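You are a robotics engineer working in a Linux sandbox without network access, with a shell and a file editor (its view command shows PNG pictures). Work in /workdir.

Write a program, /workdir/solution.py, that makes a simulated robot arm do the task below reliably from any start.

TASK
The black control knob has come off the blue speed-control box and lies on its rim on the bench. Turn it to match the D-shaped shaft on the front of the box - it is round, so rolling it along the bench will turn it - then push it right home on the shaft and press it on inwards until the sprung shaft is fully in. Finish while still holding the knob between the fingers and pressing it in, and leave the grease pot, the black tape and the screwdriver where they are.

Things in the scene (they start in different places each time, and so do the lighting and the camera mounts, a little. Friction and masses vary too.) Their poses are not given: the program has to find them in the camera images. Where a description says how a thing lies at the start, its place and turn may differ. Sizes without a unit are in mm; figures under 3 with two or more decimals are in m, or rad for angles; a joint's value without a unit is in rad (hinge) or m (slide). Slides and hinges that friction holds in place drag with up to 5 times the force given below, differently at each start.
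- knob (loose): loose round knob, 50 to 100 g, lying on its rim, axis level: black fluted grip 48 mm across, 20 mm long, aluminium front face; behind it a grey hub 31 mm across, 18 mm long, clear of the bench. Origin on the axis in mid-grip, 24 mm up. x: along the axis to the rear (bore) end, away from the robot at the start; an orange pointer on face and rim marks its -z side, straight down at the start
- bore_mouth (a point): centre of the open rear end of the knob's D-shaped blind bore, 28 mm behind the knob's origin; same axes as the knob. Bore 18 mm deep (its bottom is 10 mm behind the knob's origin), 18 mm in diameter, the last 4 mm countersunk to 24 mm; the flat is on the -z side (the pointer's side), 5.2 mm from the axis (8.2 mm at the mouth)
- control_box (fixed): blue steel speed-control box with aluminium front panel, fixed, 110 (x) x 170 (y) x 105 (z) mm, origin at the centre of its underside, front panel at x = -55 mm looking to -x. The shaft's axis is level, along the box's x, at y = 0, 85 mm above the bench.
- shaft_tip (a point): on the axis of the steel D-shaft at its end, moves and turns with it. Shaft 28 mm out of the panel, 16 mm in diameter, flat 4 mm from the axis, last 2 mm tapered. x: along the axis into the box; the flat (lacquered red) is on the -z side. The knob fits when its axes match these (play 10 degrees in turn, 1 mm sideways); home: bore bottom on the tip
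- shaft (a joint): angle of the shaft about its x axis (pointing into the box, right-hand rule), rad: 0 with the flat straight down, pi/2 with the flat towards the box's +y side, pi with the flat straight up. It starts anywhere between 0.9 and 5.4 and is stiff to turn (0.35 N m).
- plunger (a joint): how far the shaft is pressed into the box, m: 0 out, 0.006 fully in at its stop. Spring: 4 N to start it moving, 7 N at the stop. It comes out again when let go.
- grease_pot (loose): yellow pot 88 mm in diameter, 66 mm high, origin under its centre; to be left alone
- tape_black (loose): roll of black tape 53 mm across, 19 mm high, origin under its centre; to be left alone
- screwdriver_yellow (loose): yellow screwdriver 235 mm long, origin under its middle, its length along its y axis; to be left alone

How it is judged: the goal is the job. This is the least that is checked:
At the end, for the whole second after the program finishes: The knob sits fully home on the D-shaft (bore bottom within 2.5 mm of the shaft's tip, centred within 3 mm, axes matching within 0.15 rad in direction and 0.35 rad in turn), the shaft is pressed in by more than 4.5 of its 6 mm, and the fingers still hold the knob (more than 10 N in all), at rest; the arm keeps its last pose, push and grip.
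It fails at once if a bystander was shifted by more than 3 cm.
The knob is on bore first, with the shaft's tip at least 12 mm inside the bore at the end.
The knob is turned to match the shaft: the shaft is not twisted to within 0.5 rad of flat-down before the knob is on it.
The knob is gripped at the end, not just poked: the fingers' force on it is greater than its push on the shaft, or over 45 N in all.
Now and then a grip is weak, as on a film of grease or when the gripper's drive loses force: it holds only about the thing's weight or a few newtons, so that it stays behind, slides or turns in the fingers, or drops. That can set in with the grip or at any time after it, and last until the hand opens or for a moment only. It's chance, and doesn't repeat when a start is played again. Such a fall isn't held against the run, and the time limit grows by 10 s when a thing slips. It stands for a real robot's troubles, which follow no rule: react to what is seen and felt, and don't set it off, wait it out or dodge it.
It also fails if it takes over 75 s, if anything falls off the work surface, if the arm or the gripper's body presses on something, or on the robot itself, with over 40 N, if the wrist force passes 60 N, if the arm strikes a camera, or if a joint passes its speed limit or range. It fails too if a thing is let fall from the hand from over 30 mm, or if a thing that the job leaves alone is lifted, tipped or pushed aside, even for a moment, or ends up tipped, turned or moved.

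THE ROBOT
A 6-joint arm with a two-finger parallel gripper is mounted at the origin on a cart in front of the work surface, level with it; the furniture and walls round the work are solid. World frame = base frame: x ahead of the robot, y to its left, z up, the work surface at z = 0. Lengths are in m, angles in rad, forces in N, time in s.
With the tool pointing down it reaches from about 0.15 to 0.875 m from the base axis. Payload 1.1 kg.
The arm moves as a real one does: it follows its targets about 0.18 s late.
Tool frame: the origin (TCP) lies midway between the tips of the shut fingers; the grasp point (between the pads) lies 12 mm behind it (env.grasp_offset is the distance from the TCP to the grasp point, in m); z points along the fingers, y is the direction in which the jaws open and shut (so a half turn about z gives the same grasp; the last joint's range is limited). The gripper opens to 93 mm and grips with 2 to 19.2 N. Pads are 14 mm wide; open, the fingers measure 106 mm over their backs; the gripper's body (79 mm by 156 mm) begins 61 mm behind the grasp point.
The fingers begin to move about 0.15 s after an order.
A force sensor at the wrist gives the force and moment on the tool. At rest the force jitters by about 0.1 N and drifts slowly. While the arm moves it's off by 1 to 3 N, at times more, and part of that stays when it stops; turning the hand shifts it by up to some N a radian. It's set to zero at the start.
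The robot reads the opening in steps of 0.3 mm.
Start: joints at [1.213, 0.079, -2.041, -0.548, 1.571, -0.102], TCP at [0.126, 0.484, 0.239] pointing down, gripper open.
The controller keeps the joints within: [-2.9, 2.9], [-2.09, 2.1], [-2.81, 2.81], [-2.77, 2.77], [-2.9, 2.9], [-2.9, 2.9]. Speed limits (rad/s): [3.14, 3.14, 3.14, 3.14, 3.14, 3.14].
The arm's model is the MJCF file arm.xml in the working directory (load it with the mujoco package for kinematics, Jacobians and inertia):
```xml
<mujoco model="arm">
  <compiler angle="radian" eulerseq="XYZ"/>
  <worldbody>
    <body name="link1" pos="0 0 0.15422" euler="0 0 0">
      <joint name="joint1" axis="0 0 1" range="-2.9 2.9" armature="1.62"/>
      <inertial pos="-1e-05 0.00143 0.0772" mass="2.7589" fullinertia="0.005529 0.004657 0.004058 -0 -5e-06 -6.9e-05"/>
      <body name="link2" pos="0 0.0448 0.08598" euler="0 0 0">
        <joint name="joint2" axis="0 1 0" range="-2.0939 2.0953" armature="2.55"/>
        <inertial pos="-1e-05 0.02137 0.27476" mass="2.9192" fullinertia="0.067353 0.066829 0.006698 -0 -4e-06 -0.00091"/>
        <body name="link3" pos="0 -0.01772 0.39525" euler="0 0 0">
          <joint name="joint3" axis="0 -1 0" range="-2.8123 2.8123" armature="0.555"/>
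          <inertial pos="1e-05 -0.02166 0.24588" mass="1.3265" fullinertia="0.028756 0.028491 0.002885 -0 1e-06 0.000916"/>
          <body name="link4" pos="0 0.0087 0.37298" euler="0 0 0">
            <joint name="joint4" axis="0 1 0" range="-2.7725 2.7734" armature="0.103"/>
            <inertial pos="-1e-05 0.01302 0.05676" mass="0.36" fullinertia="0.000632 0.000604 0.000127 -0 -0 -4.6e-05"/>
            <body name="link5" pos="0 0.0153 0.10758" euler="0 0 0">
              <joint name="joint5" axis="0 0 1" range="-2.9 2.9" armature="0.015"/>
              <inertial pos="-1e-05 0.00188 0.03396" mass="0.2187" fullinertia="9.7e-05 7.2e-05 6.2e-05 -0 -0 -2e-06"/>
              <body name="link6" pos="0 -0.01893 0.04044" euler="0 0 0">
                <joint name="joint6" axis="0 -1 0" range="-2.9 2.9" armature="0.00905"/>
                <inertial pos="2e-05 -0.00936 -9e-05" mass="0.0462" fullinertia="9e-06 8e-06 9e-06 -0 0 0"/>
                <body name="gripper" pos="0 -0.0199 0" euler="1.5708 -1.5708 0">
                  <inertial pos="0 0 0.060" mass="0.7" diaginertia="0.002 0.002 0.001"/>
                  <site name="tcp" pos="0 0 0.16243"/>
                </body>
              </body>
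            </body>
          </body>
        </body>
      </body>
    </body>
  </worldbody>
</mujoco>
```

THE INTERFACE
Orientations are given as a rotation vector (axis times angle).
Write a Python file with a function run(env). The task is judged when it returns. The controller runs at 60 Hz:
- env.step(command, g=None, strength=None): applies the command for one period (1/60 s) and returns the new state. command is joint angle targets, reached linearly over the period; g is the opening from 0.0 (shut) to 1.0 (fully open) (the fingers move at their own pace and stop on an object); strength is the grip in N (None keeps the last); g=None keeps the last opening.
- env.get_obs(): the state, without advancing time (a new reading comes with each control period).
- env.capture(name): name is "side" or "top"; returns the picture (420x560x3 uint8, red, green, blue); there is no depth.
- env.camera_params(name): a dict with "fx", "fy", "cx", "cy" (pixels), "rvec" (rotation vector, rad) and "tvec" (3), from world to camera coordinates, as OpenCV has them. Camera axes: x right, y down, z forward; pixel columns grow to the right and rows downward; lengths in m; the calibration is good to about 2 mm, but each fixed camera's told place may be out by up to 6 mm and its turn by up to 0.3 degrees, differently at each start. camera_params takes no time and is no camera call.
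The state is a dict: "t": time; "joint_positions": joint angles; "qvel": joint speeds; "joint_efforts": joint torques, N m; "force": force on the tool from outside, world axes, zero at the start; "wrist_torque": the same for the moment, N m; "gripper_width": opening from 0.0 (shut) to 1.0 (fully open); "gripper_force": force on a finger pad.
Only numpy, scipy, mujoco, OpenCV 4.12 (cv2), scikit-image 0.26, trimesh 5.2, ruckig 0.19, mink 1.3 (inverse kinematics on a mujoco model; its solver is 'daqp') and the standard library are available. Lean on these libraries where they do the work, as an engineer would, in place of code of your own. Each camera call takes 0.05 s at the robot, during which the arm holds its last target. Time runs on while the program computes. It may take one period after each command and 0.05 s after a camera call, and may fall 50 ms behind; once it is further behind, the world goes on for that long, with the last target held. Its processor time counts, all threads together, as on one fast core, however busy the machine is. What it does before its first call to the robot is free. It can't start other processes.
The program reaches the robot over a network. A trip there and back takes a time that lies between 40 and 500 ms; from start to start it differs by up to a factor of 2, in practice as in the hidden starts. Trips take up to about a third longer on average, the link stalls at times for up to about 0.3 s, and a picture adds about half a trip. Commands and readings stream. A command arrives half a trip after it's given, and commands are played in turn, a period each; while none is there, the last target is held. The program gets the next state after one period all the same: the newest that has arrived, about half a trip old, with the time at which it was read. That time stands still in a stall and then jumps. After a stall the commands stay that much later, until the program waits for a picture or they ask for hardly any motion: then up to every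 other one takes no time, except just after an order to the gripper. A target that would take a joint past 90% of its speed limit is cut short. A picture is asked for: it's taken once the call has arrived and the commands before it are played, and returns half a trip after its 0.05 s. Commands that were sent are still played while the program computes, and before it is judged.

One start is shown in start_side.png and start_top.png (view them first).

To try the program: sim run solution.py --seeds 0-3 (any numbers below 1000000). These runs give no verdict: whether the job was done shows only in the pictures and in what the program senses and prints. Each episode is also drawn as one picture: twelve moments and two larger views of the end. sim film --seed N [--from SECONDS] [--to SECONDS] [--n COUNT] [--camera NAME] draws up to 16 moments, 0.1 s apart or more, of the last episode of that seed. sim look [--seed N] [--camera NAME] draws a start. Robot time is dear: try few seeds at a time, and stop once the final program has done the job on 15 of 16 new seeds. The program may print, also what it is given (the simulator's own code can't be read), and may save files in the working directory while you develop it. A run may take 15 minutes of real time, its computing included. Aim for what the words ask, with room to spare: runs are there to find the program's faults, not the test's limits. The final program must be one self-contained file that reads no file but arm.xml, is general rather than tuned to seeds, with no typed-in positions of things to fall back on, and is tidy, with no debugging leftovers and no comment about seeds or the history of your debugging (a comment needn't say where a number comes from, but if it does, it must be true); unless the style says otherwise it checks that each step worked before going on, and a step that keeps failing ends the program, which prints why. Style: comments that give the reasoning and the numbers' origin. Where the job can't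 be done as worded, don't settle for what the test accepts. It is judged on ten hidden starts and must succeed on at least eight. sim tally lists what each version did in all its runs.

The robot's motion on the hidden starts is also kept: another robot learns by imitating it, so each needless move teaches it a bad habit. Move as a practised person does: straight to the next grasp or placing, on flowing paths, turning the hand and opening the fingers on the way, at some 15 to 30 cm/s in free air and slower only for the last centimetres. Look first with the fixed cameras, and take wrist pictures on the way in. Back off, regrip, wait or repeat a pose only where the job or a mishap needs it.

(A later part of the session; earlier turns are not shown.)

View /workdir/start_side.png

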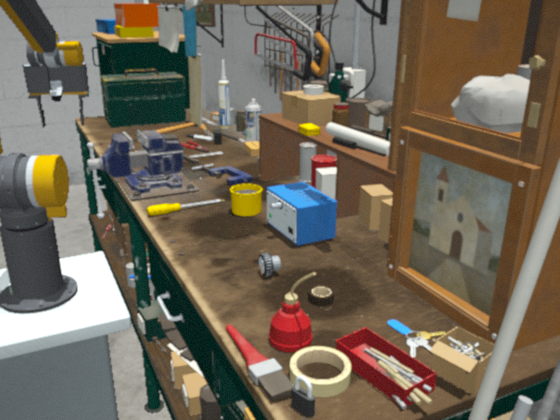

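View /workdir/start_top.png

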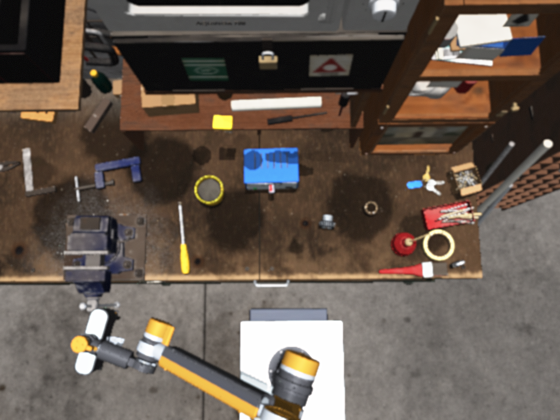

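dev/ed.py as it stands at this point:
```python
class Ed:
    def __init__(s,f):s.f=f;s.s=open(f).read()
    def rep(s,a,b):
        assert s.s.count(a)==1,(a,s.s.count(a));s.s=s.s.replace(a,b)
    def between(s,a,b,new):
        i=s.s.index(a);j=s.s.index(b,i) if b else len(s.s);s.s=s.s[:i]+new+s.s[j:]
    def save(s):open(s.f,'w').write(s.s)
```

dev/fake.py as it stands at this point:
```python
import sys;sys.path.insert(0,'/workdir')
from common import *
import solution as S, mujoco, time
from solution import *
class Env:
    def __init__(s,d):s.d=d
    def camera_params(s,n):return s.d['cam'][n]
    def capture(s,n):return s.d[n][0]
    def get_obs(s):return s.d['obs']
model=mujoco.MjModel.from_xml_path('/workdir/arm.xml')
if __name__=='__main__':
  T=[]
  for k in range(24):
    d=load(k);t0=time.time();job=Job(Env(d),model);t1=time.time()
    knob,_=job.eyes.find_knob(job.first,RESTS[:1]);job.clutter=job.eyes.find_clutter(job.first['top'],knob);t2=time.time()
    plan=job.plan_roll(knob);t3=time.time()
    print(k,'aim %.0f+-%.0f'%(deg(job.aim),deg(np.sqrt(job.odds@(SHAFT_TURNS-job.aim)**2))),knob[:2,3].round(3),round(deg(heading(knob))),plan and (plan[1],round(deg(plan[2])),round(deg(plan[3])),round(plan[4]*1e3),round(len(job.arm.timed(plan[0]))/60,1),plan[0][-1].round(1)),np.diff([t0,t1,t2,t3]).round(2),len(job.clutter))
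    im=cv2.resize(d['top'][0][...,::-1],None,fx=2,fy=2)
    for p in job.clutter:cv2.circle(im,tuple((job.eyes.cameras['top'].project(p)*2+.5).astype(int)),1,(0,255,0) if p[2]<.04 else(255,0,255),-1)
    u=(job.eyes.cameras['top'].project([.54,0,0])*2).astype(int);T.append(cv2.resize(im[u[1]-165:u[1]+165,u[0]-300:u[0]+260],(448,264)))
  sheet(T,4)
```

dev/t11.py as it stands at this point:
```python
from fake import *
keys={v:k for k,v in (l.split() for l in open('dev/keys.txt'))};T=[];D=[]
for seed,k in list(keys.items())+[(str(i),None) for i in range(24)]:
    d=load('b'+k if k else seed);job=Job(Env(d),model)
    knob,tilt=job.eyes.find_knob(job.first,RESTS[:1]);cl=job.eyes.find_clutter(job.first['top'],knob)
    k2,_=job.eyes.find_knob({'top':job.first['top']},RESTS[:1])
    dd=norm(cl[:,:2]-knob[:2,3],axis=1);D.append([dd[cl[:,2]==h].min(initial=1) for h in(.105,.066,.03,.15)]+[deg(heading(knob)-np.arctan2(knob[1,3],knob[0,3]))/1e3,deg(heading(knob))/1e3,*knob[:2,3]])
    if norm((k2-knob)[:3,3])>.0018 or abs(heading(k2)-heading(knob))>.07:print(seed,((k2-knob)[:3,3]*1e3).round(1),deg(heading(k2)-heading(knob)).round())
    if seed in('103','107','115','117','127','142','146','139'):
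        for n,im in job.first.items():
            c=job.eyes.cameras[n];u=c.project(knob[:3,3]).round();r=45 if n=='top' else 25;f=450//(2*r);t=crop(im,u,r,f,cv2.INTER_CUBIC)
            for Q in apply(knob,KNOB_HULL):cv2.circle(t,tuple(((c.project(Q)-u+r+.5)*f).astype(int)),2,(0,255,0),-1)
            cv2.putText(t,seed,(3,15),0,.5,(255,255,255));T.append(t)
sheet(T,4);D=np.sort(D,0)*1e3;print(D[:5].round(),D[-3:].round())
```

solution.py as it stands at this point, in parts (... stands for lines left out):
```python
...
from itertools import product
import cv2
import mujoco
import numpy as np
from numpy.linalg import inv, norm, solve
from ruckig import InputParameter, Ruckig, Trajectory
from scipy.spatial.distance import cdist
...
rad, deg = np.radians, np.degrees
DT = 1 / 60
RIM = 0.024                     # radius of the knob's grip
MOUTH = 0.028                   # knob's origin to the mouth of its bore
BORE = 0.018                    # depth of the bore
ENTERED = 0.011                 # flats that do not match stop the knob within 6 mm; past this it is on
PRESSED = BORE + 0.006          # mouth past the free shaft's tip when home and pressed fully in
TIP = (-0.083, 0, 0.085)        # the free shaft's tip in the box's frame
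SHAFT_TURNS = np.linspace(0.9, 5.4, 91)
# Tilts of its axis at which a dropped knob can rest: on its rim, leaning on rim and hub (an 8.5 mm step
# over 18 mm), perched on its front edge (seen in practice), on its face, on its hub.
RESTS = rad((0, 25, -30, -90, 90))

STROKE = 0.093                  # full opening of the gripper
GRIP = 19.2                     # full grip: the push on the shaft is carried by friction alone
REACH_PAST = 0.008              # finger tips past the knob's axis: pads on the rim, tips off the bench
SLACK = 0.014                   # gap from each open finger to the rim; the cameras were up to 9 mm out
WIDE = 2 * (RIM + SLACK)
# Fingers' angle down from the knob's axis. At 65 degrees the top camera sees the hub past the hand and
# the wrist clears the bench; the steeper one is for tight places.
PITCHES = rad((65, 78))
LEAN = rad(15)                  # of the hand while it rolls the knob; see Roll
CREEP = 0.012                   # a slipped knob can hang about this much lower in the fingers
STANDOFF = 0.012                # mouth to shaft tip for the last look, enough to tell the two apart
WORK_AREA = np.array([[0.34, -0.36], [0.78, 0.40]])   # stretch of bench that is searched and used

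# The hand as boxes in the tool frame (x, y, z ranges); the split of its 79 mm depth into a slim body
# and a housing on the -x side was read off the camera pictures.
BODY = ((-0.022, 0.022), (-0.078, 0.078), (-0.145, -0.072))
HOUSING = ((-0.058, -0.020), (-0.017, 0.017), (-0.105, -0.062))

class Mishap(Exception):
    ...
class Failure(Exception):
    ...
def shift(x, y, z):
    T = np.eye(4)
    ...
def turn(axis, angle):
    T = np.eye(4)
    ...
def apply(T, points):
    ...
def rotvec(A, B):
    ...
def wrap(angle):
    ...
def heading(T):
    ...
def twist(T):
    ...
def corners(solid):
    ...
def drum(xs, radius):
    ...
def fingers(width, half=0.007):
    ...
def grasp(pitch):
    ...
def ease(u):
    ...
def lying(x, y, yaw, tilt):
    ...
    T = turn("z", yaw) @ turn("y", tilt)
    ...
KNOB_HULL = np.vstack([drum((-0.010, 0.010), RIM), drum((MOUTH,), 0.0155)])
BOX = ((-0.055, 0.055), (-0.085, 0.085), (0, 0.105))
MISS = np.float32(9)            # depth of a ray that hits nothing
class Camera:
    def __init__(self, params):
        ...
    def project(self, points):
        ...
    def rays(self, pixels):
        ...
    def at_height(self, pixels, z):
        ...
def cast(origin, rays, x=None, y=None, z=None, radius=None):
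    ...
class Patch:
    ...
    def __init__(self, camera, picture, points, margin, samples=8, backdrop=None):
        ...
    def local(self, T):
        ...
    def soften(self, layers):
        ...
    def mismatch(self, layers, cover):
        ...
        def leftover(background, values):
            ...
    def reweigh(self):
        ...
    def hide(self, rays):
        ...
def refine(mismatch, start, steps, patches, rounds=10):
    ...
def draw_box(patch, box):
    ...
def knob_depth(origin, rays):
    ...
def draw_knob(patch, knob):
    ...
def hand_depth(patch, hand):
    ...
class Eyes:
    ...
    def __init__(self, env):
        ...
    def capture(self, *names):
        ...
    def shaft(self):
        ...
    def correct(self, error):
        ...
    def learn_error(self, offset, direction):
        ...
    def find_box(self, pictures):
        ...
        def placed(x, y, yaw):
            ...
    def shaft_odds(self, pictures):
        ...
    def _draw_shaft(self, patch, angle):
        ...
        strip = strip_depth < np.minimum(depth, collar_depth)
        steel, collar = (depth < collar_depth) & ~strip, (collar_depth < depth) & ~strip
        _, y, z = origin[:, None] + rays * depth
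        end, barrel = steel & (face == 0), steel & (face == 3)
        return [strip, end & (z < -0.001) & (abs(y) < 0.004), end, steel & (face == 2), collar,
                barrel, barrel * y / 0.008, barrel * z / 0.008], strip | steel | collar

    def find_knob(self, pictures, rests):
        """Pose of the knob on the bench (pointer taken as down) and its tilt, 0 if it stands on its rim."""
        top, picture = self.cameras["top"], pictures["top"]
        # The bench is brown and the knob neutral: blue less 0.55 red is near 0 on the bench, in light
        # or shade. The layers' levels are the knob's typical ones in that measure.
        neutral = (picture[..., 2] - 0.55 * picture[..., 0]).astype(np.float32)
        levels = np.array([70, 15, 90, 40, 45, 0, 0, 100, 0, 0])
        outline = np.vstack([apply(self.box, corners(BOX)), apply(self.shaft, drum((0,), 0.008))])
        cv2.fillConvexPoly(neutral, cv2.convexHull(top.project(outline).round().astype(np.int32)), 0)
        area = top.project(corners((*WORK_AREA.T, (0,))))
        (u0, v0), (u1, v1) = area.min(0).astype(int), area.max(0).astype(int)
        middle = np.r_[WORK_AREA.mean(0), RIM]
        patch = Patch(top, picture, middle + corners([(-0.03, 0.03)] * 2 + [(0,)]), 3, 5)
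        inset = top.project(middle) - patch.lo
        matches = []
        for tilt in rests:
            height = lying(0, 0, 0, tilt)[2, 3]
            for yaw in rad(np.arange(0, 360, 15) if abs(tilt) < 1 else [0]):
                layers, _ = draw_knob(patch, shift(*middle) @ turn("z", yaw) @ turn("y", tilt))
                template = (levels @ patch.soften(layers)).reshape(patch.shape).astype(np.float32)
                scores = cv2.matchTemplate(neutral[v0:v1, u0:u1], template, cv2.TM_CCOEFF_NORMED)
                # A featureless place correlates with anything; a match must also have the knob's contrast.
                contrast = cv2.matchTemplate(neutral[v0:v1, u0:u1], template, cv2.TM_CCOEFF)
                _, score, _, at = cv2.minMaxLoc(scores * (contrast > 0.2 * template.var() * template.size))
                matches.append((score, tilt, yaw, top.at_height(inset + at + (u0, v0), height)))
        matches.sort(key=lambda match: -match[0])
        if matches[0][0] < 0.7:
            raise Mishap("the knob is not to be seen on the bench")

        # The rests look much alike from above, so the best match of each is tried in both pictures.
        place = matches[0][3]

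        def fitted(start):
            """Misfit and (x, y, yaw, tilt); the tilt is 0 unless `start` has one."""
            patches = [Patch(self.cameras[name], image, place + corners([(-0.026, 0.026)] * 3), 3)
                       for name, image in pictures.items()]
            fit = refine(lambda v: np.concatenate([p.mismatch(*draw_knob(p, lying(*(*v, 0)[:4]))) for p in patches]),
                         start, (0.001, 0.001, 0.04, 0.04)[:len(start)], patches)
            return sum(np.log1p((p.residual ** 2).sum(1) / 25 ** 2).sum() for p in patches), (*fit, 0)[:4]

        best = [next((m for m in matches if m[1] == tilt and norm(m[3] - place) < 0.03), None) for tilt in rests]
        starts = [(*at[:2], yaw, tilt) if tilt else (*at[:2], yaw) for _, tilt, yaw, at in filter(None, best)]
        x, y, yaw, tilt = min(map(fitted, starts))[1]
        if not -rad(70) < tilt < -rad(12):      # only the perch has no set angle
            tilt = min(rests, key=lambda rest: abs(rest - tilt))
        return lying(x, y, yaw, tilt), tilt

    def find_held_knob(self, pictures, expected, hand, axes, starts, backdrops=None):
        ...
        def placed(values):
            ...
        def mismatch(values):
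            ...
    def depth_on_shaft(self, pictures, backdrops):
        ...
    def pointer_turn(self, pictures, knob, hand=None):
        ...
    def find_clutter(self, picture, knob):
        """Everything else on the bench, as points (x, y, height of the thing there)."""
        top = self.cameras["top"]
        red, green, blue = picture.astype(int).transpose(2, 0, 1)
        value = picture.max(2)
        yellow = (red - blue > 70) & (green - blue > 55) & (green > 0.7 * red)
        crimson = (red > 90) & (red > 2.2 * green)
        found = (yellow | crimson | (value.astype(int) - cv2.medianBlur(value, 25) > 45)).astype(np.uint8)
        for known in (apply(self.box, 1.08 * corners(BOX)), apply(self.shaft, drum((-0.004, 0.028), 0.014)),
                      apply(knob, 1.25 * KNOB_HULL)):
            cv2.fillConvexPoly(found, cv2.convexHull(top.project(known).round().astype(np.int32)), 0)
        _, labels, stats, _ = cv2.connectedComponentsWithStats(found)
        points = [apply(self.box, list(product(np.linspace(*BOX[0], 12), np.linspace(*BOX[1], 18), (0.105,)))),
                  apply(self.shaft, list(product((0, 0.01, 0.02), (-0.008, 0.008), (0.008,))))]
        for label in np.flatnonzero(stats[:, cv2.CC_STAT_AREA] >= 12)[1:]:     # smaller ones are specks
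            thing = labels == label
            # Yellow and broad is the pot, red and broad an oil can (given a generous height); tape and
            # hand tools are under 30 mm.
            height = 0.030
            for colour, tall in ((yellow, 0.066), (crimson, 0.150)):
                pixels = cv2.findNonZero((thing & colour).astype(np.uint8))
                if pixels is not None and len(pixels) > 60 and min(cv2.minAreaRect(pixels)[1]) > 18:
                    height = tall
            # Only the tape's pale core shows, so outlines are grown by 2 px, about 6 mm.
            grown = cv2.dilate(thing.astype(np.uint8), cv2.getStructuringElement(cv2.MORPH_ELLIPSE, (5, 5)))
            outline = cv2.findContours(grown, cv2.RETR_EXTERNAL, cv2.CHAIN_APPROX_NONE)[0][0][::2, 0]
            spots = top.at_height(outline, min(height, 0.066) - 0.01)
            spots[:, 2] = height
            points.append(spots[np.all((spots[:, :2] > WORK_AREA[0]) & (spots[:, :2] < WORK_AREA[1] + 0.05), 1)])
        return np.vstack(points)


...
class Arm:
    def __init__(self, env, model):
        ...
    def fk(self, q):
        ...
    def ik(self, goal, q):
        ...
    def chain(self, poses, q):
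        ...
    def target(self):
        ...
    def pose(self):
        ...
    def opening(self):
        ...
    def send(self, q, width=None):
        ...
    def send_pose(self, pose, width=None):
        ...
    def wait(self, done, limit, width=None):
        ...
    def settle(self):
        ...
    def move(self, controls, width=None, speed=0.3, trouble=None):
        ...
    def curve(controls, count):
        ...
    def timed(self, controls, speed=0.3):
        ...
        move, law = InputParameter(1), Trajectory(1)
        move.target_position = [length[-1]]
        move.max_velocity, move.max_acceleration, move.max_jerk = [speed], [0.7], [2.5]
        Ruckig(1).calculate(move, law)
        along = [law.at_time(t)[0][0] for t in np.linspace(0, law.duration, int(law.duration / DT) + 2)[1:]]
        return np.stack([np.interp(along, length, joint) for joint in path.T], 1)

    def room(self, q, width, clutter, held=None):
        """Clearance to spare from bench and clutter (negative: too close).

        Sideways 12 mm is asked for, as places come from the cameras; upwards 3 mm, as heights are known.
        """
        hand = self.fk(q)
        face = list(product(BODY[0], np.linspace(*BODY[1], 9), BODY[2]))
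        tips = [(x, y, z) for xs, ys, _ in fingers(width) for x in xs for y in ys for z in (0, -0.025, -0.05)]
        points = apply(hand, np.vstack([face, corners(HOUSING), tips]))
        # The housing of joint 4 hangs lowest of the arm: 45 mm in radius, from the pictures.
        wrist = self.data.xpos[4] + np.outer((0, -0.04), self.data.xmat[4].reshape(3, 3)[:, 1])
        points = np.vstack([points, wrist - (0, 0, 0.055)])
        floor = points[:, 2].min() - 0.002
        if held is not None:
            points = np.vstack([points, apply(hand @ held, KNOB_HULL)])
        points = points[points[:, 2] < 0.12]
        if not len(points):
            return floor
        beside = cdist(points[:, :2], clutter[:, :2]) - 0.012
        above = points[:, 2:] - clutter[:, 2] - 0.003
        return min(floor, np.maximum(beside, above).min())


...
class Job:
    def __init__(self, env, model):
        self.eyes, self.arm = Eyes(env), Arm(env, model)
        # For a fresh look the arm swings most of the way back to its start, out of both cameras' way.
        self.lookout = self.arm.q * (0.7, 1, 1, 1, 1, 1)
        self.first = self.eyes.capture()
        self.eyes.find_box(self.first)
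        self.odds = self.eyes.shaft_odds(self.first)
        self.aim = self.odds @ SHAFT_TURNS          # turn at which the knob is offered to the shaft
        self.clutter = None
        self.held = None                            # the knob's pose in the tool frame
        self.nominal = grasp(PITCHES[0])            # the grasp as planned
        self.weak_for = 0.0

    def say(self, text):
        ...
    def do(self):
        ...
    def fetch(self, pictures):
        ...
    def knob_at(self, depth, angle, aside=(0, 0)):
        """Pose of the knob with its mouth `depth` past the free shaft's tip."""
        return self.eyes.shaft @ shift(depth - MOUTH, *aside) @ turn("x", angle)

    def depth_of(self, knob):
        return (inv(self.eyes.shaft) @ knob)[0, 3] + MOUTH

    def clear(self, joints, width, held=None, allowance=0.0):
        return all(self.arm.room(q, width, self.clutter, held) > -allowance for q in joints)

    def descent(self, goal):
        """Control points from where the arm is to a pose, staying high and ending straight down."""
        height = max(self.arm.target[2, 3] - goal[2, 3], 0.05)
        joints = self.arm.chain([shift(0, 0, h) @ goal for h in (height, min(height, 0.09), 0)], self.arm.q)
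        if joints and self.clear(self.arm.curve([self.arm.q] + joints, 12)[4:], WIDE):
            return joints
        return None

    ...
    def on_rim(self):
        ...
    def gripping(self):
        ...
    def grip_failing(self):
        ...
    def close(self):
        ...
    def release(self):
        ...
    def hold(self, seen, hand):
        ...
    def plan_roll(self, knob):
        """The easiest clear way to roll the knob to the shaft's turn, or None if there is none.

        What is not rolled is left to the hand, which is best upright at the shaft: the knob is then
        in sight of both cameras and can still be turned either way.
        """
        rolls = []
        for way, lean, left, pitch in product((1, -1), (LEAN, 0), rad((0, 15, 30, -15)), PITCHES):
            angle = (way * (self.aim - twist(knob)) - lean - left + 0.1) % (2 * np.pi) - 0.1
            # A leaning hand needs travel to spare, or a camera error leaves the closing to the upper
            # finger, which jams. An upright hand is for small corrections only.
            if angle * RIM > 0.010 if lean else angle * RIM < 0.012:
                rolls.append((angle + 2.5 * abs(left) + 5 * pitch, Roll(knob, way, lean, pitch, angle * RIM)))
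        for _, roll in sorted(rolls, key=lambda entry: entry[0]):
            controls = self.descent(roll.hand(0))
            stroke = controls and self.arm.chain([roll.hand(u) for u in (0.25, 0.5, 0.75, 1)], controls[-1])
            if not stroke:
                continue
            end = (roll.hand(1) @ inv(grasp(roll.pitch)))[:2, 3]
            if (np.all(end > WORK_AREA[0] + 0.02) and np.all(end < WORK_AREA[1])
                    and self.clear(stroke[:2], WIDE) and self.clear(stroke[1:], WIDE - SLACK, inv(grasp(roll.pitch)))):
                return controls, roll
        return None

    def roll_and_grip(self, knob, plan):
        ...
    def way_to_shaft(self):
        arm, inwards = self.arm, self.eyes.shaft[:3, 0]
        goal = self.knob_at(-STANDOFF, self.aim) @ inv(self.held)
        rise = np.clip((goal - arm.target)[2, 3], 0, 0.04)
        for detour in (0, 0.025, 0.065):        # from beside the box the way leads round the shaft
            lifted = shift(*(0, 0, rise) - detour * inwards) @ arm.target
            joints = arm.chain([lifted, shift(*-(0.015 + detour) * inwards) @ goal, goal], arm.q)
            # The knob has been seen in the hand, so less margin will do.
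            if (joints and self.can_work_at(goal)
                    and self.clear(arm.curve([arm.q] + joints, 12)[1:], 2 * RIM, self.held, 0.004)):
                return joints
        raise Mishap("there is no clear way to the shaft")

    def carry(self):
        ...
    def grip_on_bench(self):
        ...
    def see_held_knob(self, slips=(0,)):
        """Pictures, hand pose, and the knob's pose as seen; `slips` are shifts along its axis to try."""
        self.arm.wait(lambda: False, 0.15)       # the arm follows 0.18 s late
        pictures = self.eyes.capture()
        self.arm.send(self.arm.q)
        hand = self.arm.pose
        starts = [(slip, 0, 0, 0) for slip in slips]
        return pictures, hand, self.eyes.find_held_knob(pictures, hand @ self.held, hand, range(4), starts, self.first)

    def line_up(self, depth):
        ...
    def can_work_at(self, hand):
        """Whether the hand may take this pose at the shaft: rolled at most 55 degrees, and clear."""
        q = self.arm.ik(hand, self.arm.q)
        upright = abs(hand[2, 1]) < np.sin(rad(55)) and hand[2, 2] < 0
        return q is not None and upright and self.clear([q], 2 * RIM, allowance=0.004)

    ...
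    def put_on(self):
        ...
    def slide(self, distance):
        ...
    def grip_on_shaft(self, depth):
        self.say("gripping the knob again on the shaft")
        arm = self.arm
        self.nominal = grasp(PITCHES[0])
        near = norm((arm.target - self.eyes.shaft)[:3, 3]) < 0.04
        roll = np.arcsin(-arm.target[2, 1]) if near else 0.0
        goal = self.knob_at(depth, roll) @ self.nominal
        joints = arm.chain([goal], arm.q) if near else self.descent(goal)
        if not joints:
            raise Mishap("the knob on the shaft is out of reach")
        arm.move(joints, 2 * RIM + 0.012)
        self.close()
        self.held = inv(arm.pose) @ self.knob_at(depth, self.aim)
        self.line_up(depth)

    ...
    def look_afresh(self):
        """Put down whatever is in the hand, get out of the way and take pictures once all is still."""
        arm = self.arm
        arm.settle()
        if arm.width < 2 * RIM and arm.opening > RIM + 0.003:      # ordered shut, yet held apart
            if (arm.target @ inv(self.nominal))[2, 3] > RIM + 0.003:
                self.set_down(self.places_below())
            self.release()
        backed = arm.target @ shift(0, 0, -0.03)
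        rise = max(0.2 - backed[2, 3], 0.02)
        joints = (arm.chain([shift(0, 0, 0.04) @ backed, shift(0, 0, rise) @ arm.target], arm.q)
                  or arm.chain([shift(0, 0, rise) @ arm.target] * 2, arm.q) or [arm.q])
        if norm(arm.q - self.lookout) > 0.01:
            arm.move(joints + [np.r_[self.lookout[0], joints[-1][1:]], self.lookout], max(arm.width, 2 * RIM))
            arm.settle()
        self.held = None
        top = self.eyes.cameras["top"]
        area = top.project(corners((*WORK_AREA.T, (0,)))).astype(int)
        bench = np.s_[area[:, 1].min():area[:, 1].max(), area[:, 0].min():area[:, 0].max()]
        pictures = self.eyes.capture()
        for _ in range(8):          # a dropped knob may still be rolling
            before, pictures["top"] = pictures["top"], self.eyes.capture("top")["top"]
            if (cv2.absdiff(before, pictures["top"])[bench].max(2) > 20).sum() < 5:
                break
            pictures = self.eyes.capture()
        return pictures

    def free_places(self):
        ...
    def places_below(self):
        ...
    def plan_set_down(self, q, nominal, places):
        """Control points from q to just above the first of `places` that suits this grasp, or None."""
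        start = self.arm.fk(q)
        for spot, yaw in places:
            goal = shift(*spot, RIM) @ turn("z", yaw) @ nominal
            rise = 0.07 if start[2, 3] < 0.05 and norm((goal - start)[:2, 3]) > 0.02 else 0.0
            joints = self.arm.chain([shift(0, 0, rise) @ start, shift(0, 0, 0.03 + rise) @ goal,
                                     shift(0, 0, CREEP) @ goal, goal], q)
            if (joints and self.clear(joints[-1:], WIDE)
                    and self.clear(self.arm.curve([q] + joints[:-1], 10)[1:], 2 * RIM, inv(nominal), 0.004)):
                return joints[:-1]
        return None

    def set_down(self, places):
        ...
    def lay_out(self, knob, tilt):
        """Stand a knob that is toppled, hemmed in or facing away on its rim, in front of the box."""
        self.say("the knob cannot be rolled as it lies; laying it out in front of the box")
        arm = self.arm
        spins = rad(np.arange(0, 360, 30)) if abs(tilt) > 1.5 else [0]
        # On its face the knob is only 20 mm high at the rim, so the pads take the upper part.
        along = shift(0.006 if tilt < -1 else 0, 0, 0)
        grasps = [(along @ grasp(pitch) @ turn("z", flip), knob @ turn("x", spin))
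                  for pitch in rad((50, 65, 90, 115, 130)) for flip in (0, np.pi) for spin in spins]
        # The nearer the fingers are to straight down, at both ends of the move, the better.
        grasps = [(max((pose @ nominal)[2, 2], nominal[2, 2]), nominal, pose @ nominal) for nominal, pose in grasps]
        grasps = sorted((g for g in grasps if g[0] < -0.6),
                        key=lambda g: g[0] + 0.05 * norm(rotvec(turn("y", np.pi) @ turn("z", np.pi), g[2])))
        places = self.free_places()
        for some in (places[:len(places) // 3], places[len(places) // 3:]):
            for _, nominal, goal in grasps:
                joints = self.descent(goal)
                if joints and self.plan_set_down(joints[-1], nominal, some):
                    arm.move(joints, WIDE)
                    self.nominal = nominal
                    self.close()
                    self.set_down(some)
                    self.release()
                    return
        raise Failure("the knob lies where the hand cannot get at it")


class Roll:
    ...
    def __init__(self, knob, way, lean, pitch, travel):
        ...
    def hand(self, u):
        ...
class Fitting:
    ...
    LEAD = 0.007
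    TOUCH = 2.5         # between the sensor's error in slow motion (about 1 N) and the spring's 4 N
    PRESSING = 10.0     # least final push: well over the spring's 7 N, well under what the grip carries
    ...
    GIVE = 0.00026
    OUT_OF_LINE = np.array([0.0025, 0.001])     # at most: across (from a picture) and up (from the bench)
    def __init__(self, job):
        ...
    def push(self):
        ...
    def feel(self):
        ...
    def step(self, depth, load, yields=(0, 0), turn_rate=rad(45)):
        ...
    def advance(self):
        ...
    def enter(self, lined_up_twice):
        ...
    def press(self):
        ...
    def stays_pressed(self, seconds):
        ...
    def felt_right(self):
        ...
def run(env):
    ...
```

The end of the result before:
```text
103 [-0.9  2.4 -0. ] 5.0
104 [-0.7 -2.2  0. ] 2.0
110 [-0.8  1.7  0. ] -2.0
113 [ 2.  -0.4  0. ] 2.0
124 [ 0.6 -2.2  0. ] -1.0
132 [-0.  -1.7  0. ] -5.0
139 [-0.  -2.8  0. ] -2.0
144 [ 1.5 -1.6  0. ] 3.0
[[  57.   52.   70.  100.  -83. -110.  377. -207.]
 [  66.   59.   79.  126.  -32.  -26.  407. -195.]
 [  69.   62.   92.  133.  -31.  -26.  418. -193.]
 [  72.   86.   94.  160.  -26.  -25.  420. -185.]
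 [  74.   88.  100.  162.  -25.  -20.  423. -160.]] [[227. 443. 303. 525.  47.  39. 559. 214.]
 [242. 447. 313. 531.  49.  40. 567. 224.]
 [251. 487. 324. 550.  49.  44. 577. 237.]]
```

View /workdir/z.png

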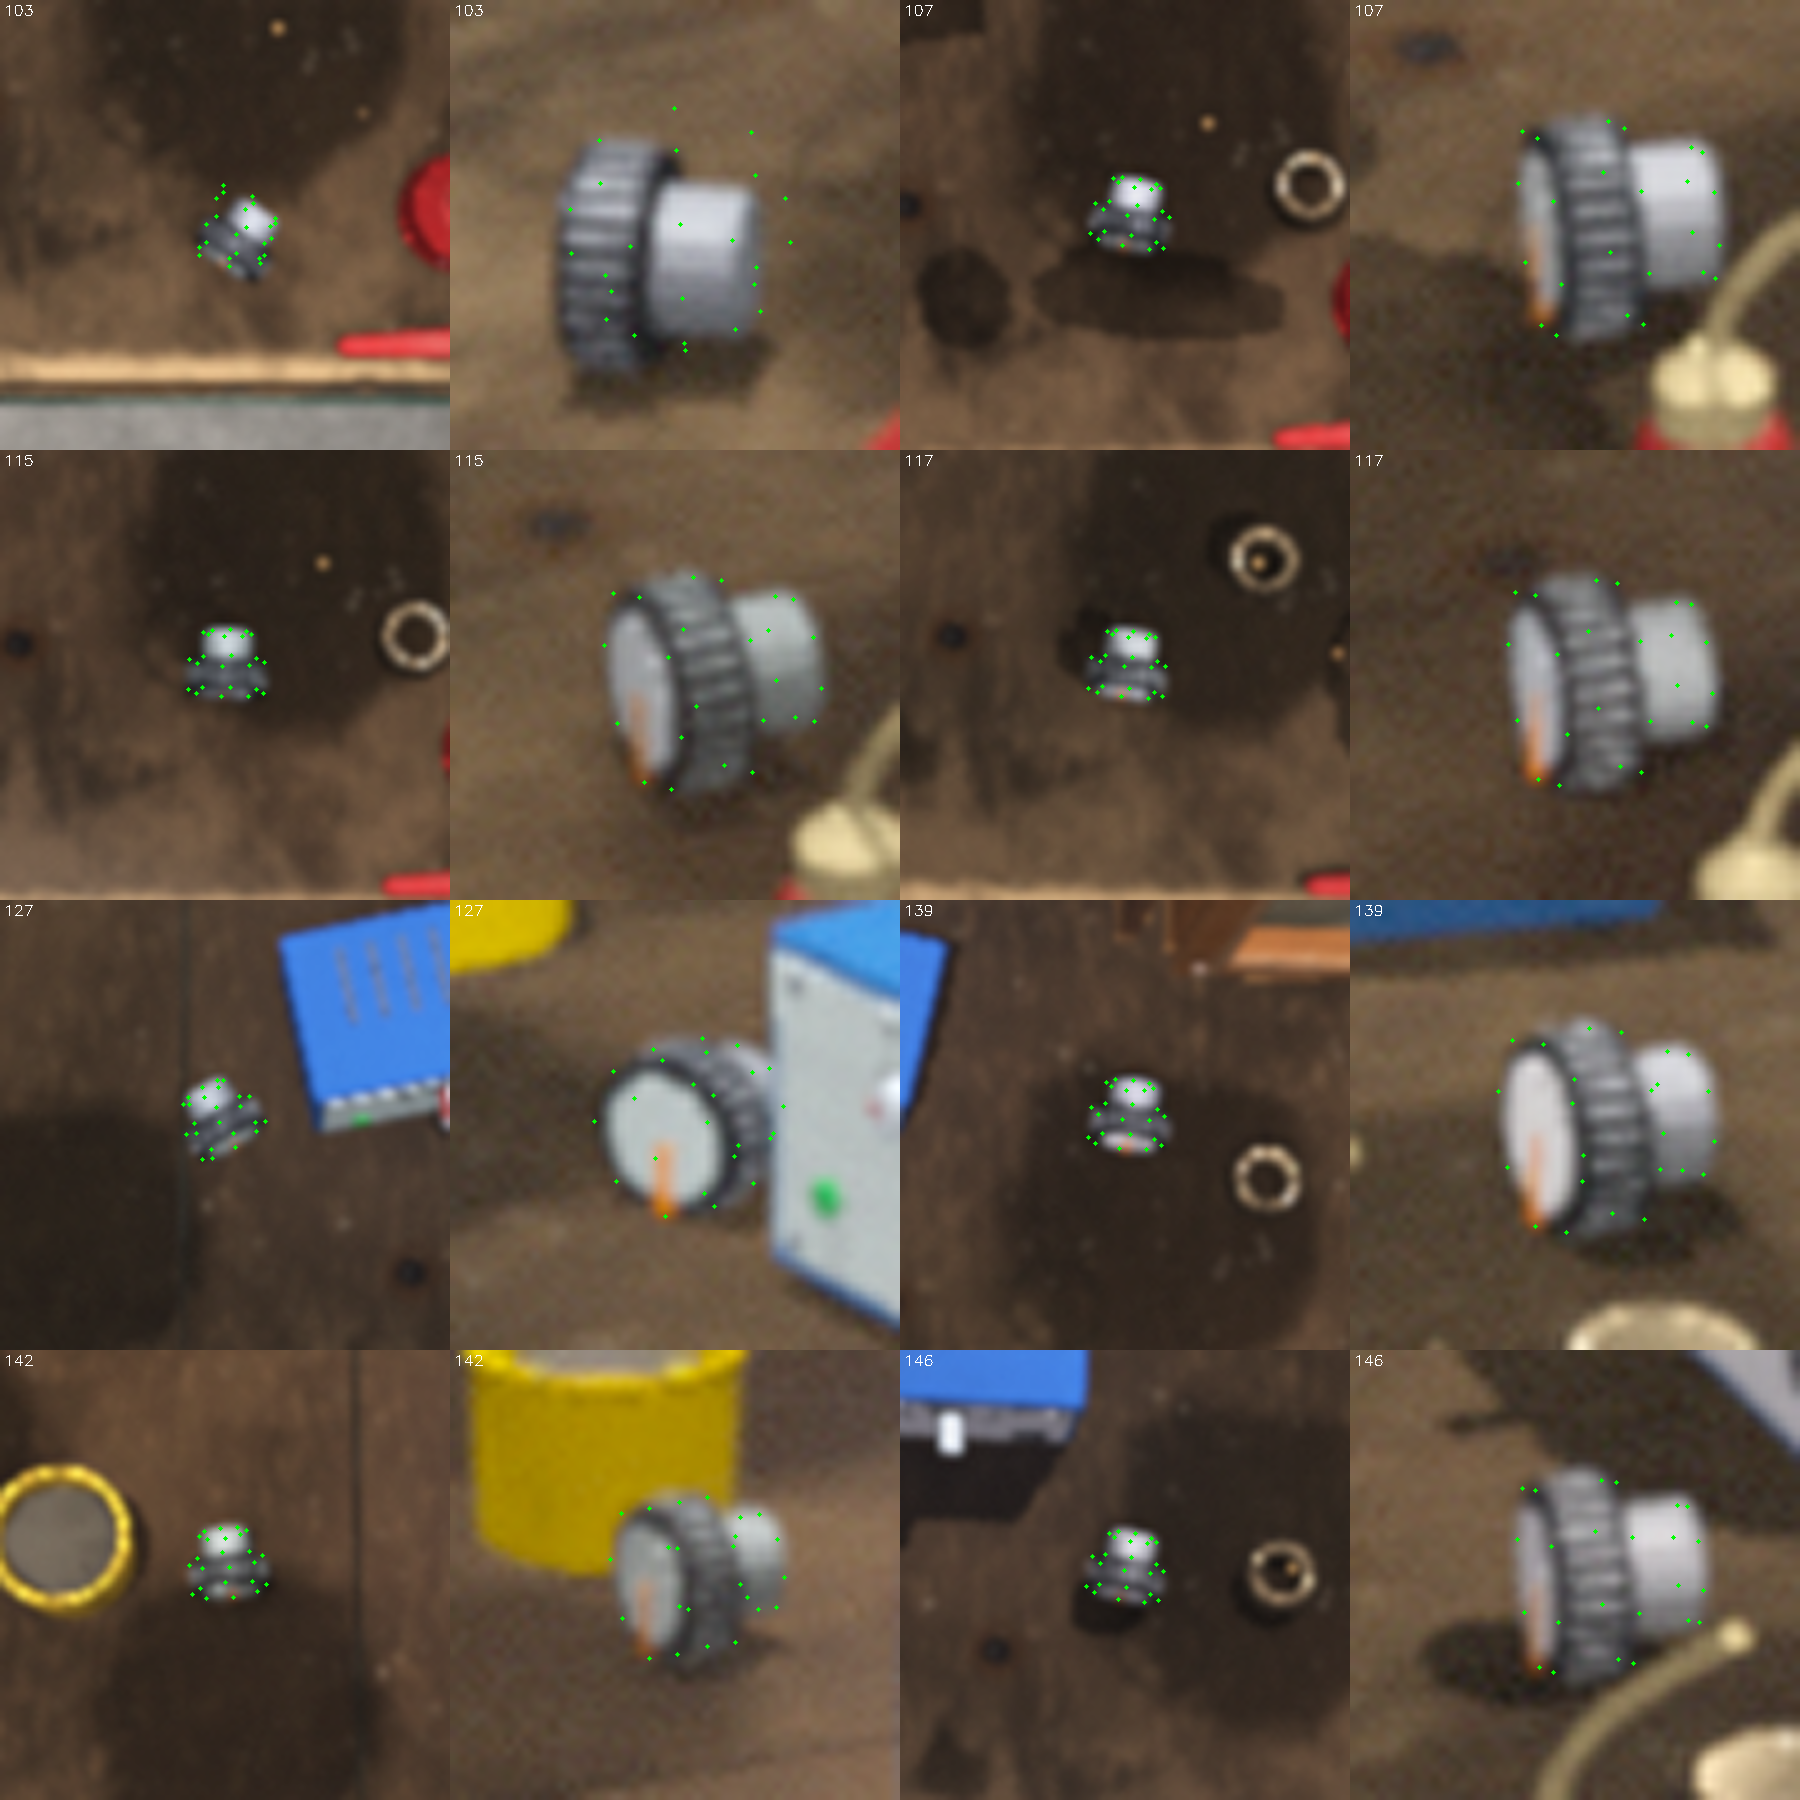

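```bash
cd /workdir; python - <<'E'
import sys;sys.path.insert(0,'dev')
from ed import Ed
e=Ed('solution.py')
e.rep("np.array([[0.34, -0.36], [0.78, 0.40]]) ","np.array([[0.325, -0.36], [0.78, 0.40]])")
e.rep("SLACK = 0.014 ","SLACK = 0.013 ")
e.rep("""the steeper one is for tight places.
PITCHES = rad((65, 78))""","""the others are for tight places.
PITCH, OTHER_PITCHES = rad(65), rad((78, 53))""")
e.s=e.s.replace("grasp(PITCHES[0])","grasp(PITCH)")
e.rep("""        area = top.project(corners((*WORK_AREA.T, (0,))))
        (u0, v0), (u1, v1) = area.min(0).astype(int), area.max(0).astype(int)
""","""        rows, columns = self.bench_window()
""")
e.s=e.s.replace("neutral[v0:v1, u0:u1]","neutral[rows, columns]").replace("inset + at + (u0, v0)","inset + at + (columns.start, rows.start)")
e.rep("    def find_knob(self",'''    def bench_window(self):
        """Rows and columns of the top picture that show the work area, and a knob's width round it."""
        area = self.cameras["top"].project(corners((*WORK_AREA.T, (0,)))).astype(int)
        (left, upper), (right, lower) = np.maximum(area.min(0) - 12, 0), area.max(0) + 12
        return slice(upper, lower), slice(left, right)

    def find_knob(self''')
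e.between("        top = self.eyes.cameras[\"top\"]\n        area","        pictures = self.eyes.capture()\n        for _","        bench = self.eyes.bench_window()\n")
e.rep("""                       for name, image in pictures.items()]
            fit =""","""                       for name, image in pictures.items()]
            for patch in patches:       # the box may stand in the way
                patch.hide(cast(*patch.local(self.box), *BOX)[0] < (place - patch.camera.pos) @ patch.camera.R[2])
            fit =""")
e.rep("""            # Only the tape's pale core shows, so outlines are grown by 2 px, about 6 mm.
            grown = cv2.dilate(thing.astype(np.uint8), cv2.getStructuringElement(cv2.MORPH_ELLIPSE, (5, 5)))
            outline = cv2.findContours(grown,""","""            thing = thing.astype(np.uint8)
            if height != 0.066:         # only the tape's pale core shows, so grow by 2 px, about 6 mm
                thing = cv2.dilate(thing, cv2.getStructuringElement(cv2.MORPH_ELLIPSE, (5, 5)))
            outline = cv2.findContours(thing,""")
e.between("    def room(self","\n\n# -------",'''    def clear(self, q, width, clutter, held=None, margin=0.011):
        """Whether hand, wrist and held knob keep clear of bench and clutter.

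        Sideways the margin covers the cameras' error; upwards 2 to 3 mm will do, as heights are known.
        """
        hand = self.fk(q)
        body = list(product(BODY[0], np.linspace(*BODY[1], 9), np.linspace(*BODY[2], 3)))
        tips = [(x, y, z) for xs, ys, _ in fingers(width) for x in xs for y in ys for z in (0, -0.025, -0.05)]
        points = apply(hand, np.vstack([body, corners(HOUSING), tips]))
        # The housing of joint 4 hangs lowest of the arm: 45 mm in radius from the pictures, and 10 to spare.
        wrist = self.data.xpos[4] + np.outer((0, -0.04), self.data.xmat[4].reshape(3, 3)[:, 1])
        points = np.vstack([points, wrist - (0, 0, 0.055)])
        if points[:, 2].min() < 0.002:
            return False
        if held is not None:
            points = np.vstack([points, apply(hand @ held, KNOB_HULL)])
        near = cdist(points[:, :2], clutter[:, :2]) < margin
        return points[:, 2].min() > -0.002 and not np.any(near & (points[:, 2:] < clutter[:, 2] + 0.003))
''')
e.between("    def clear(self, joints","    def descent",'''    def clear(self, joints, width, held=None, margin=0.011):
        return all(self.arm.clear(q, width, self.clutter, held, margin) for q in joints)

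''')
e.rep("self.arm.curve([self.arm.q] + joints, 12)[4:], WIDE)","self.arm.curve([self.arm.q] + joints, 20)[::-1], WIDE)")
e.rep("12)[1:], 2 * RIM, self.held, 0.004)","16)[1:], 2 * RIM, self.held, 0.007)")
e.rep("allowance=0.004)","margin=0.007)")
e.rep("10)[1:], 2 * RIM, inv(nominal), 0.004)","16)[1:], 2 * RIM, inv(nominal), 0.007)")
e.between("        for way, lean, left, pitch in product","        for _, roll in sorted",'''        leans, pitches = (LEAN, LEAN / 2, 0), (PITCH, *OTHER_PITCHES)
        for way, lean, left, pitch in product((1, -1), leans, rad((0, 15, 30, -15)), pitches):
            angle = (way * (self.aim - twist(knob)) - lean - left + 0.1) % (2 * np.pi) - 0.1
            # A leaning hand needs travel to spare, or a camera error leaves the closing to the upper
            # finger, which jams. An upright hand is kept for small corrections and tight places.
            if angle * RIM > 0.010 or not lean:
                cost = angle + 2.5 * abs(left) + 4 * abs(pitch - PITCH) + 6 * (LEAN - lean) * (angle > 0.5)
                rolls.append((cost, Roll(knob, way, lean, pitch, angle * RIM)))
''')
e.between("        spins = rad(np.arange(0, 360, 30))","        places = self.free_places()\n        for some",'''        # Next to something tall the hand may lean away from it, or come in askew and let the jaws square the knob.
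        if abs(tilt) > 1.5:
            poses = [knob @ turn("x", spin) for spin in rad(np.arange(0, 360, 30))]
        else:
            poses = [shift(*knob[:3, 3]) @ turn("z", skew) @ shift(*-knob[:3, 3]) @ knob @ turn("x", lean)
                     for lean in (0, LEAN, -LEAN) for skew in rad((0, 18, -18))]
        # On its face the rim is only 20 mm high, so the pads take the upper part.
        along = shift(0.006 if tilt < -1 else 0, 0, 0)
        upright, grasps = grasp(np.pi / 2), []
        for pose, pitch, flip in product(poses, rad((50, 65, 90, 115, 130)), (0, np.pi)):
            nominal = along @ grasp(pitch) @ turn("z", flip)
            goal = pose @ nominal
            # Best with the fingers near straight down at both ends, square to the knob, and the wrist little turned.
            slant = max(goal[2, 2], nominal[2, 2])
            if slant < -0.6:
                grasps.append((slant + 0.05 * norm(rotvec(upright, goal)) + 2 * norm((pose - knob)[:3, 0]), nominal, goal))
        grasps.sort(key=lambda entry: entry[0])
''')
e.save()
E
cat > dev/t12.py <<'E'
from fake import *
from collections import Counter
keys=[l.split()[0] for l in open('dev/keys.txt')];rng=np.random.default_rng(0);C=Counter();tm=[];zmin=1
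class Got(Exception):pass
def boom(*a,**k):raise Got
for k in keys:
    d=load('b'+k);job=Job(Env(d),model);q0=job.arm.q.copy();job.arm.move=boom
    k0,_=job.eyes.find_knob(job.first,RESTS[:1]);job.clutter=job.eyes.find_clutter(job.first['top'],k0)
    cases=[('real',k0,0)]
    while len(cases)<26:
        r,az=rng.uniform(.42,.62),rng.uniform(-.52,.52);p=r*np.array([np.cos(az),np.sin(az)])
        b=np.abs(apply(inv(job.eyes.box),[*p,0])[:2])
        if norm(job.clutter[:,:2]-p,axis=1).min()<.056 or (b<[.055,.085]).all():continue
        if len(cases)<21:cases.append(('start',lying(*p,az*.4+rng.uniform(-.5,.65),0),0))
        else:
            t=RESTS[len(cases)-21];cases.append(('rest%d'%deg(t),lying(*p,rng.uniform(-3.1,3.1),t),t))
    for name,knob,tilt in cases:
        job.arm.q=q0 if name in('real','start') else job.lookout
        if name!='real':job.aim=rng.uniform(.9,5.4)
        t0=time.time();plan=None if tilt else job.plan_roll(knob)
        if plan:
            P=np.array([job.arm.fk(q)[:3,3] for q in job.arm.curve([job.arm.q]+plan[0],50)]);zmin=min(zmin,P[P[:,1]>.33][:,2].min(initial=1))
            r=plan[1];job.arm.q=job.arm.chain([r.hand(.5),r.hand(1)],plan[0][-1])[-1];H=job.arm.target;K=H@inv(grasp(r.pitch))
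            job.held=inv(H)@shift(*K[:3,3])@turn('z',heading(knob))@turn('x',r.way*r.travel/RIM)
            try:job.way_to_shaft();res='roll' if (r.lean,r.pitch)==(LEAN,PITCH) else 'roll-alt'
            except Mishap:res='NOWAY';print(name,k,knob[:2,3].round(3),deg(heading(knob)).round(),r.way,deg([r.lean,r.pitch]),round(r.travel*1e3),(inv(job.eyes.shaft)@K)[:2,3].round(3))
        else:
            job.say=lambda t:0
            try:job.lay_out(knob,tilt)
            except Got:res='layout'
            except Failure:
                res='FAIL'
                if name in('real','start'):print(res,name,k,knob[:2,3].round(3),deg(heading(knob)).round(),(inv(job.eyes.box)@knob)[:2,3].round(3),job.clutter[norm(job.clutter[:,:2]-knob[:2,3],axis=1).argmin()].round(3))
        tm.append(time.time()-t0);C[name,res]+=1
        if name=='real' and res!='roll':print('real',k,res,plan and (r.way,deg([r.lean,r.pitch]),round(r.travel*1e3)))
print(sorted(C.items()),np.percentile(tm,[50,95,100]),zmin)
E
export OMP_NUM_THREADS=1 OPENBLAS_NUM_THREADS=1; python dev/t12.py
```

```text
rest0 37144 [ 0.588 -0.069] 35.0 -1 [15. 65.] 24 [ 0.057 -0.135]
real 47388 layout None
start 11676 [0.584 0.095] -1.0 1 [15. 65.] 20 [0.056 0.137]
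start 17846 [0.598 0.126] 35.0 1 [15. 65.] 26 [0.05  0.181]
start 33540 [0.605 0.114] 1.0 1 [15. 65.] 34 [0.103 0.151]
[(('real', 'layout'), 1), (('real', 'roll'), 47), (('rest-29', 'layout'), 48), (('rest-90', 'layout'), 48), (('rest0', 'NOWAY'), 1), (('rest0', 'layout'), 13), (('rest0', 'roll'), 31), (('rest0', 'roll-alt'), 3), (('rest25', 'layout'), 48), (('rest90', 'FAIL'), 1), (('rest90', 'layout'), 47), (('start', 'NOWAY'), 3), (('start', 'layout'), 27), (('start', 'roll'), 881), (('start', 'roll-alt'), 49)] [0.01284826 0.11725991 0.38959932] 0.17133486689973984
```

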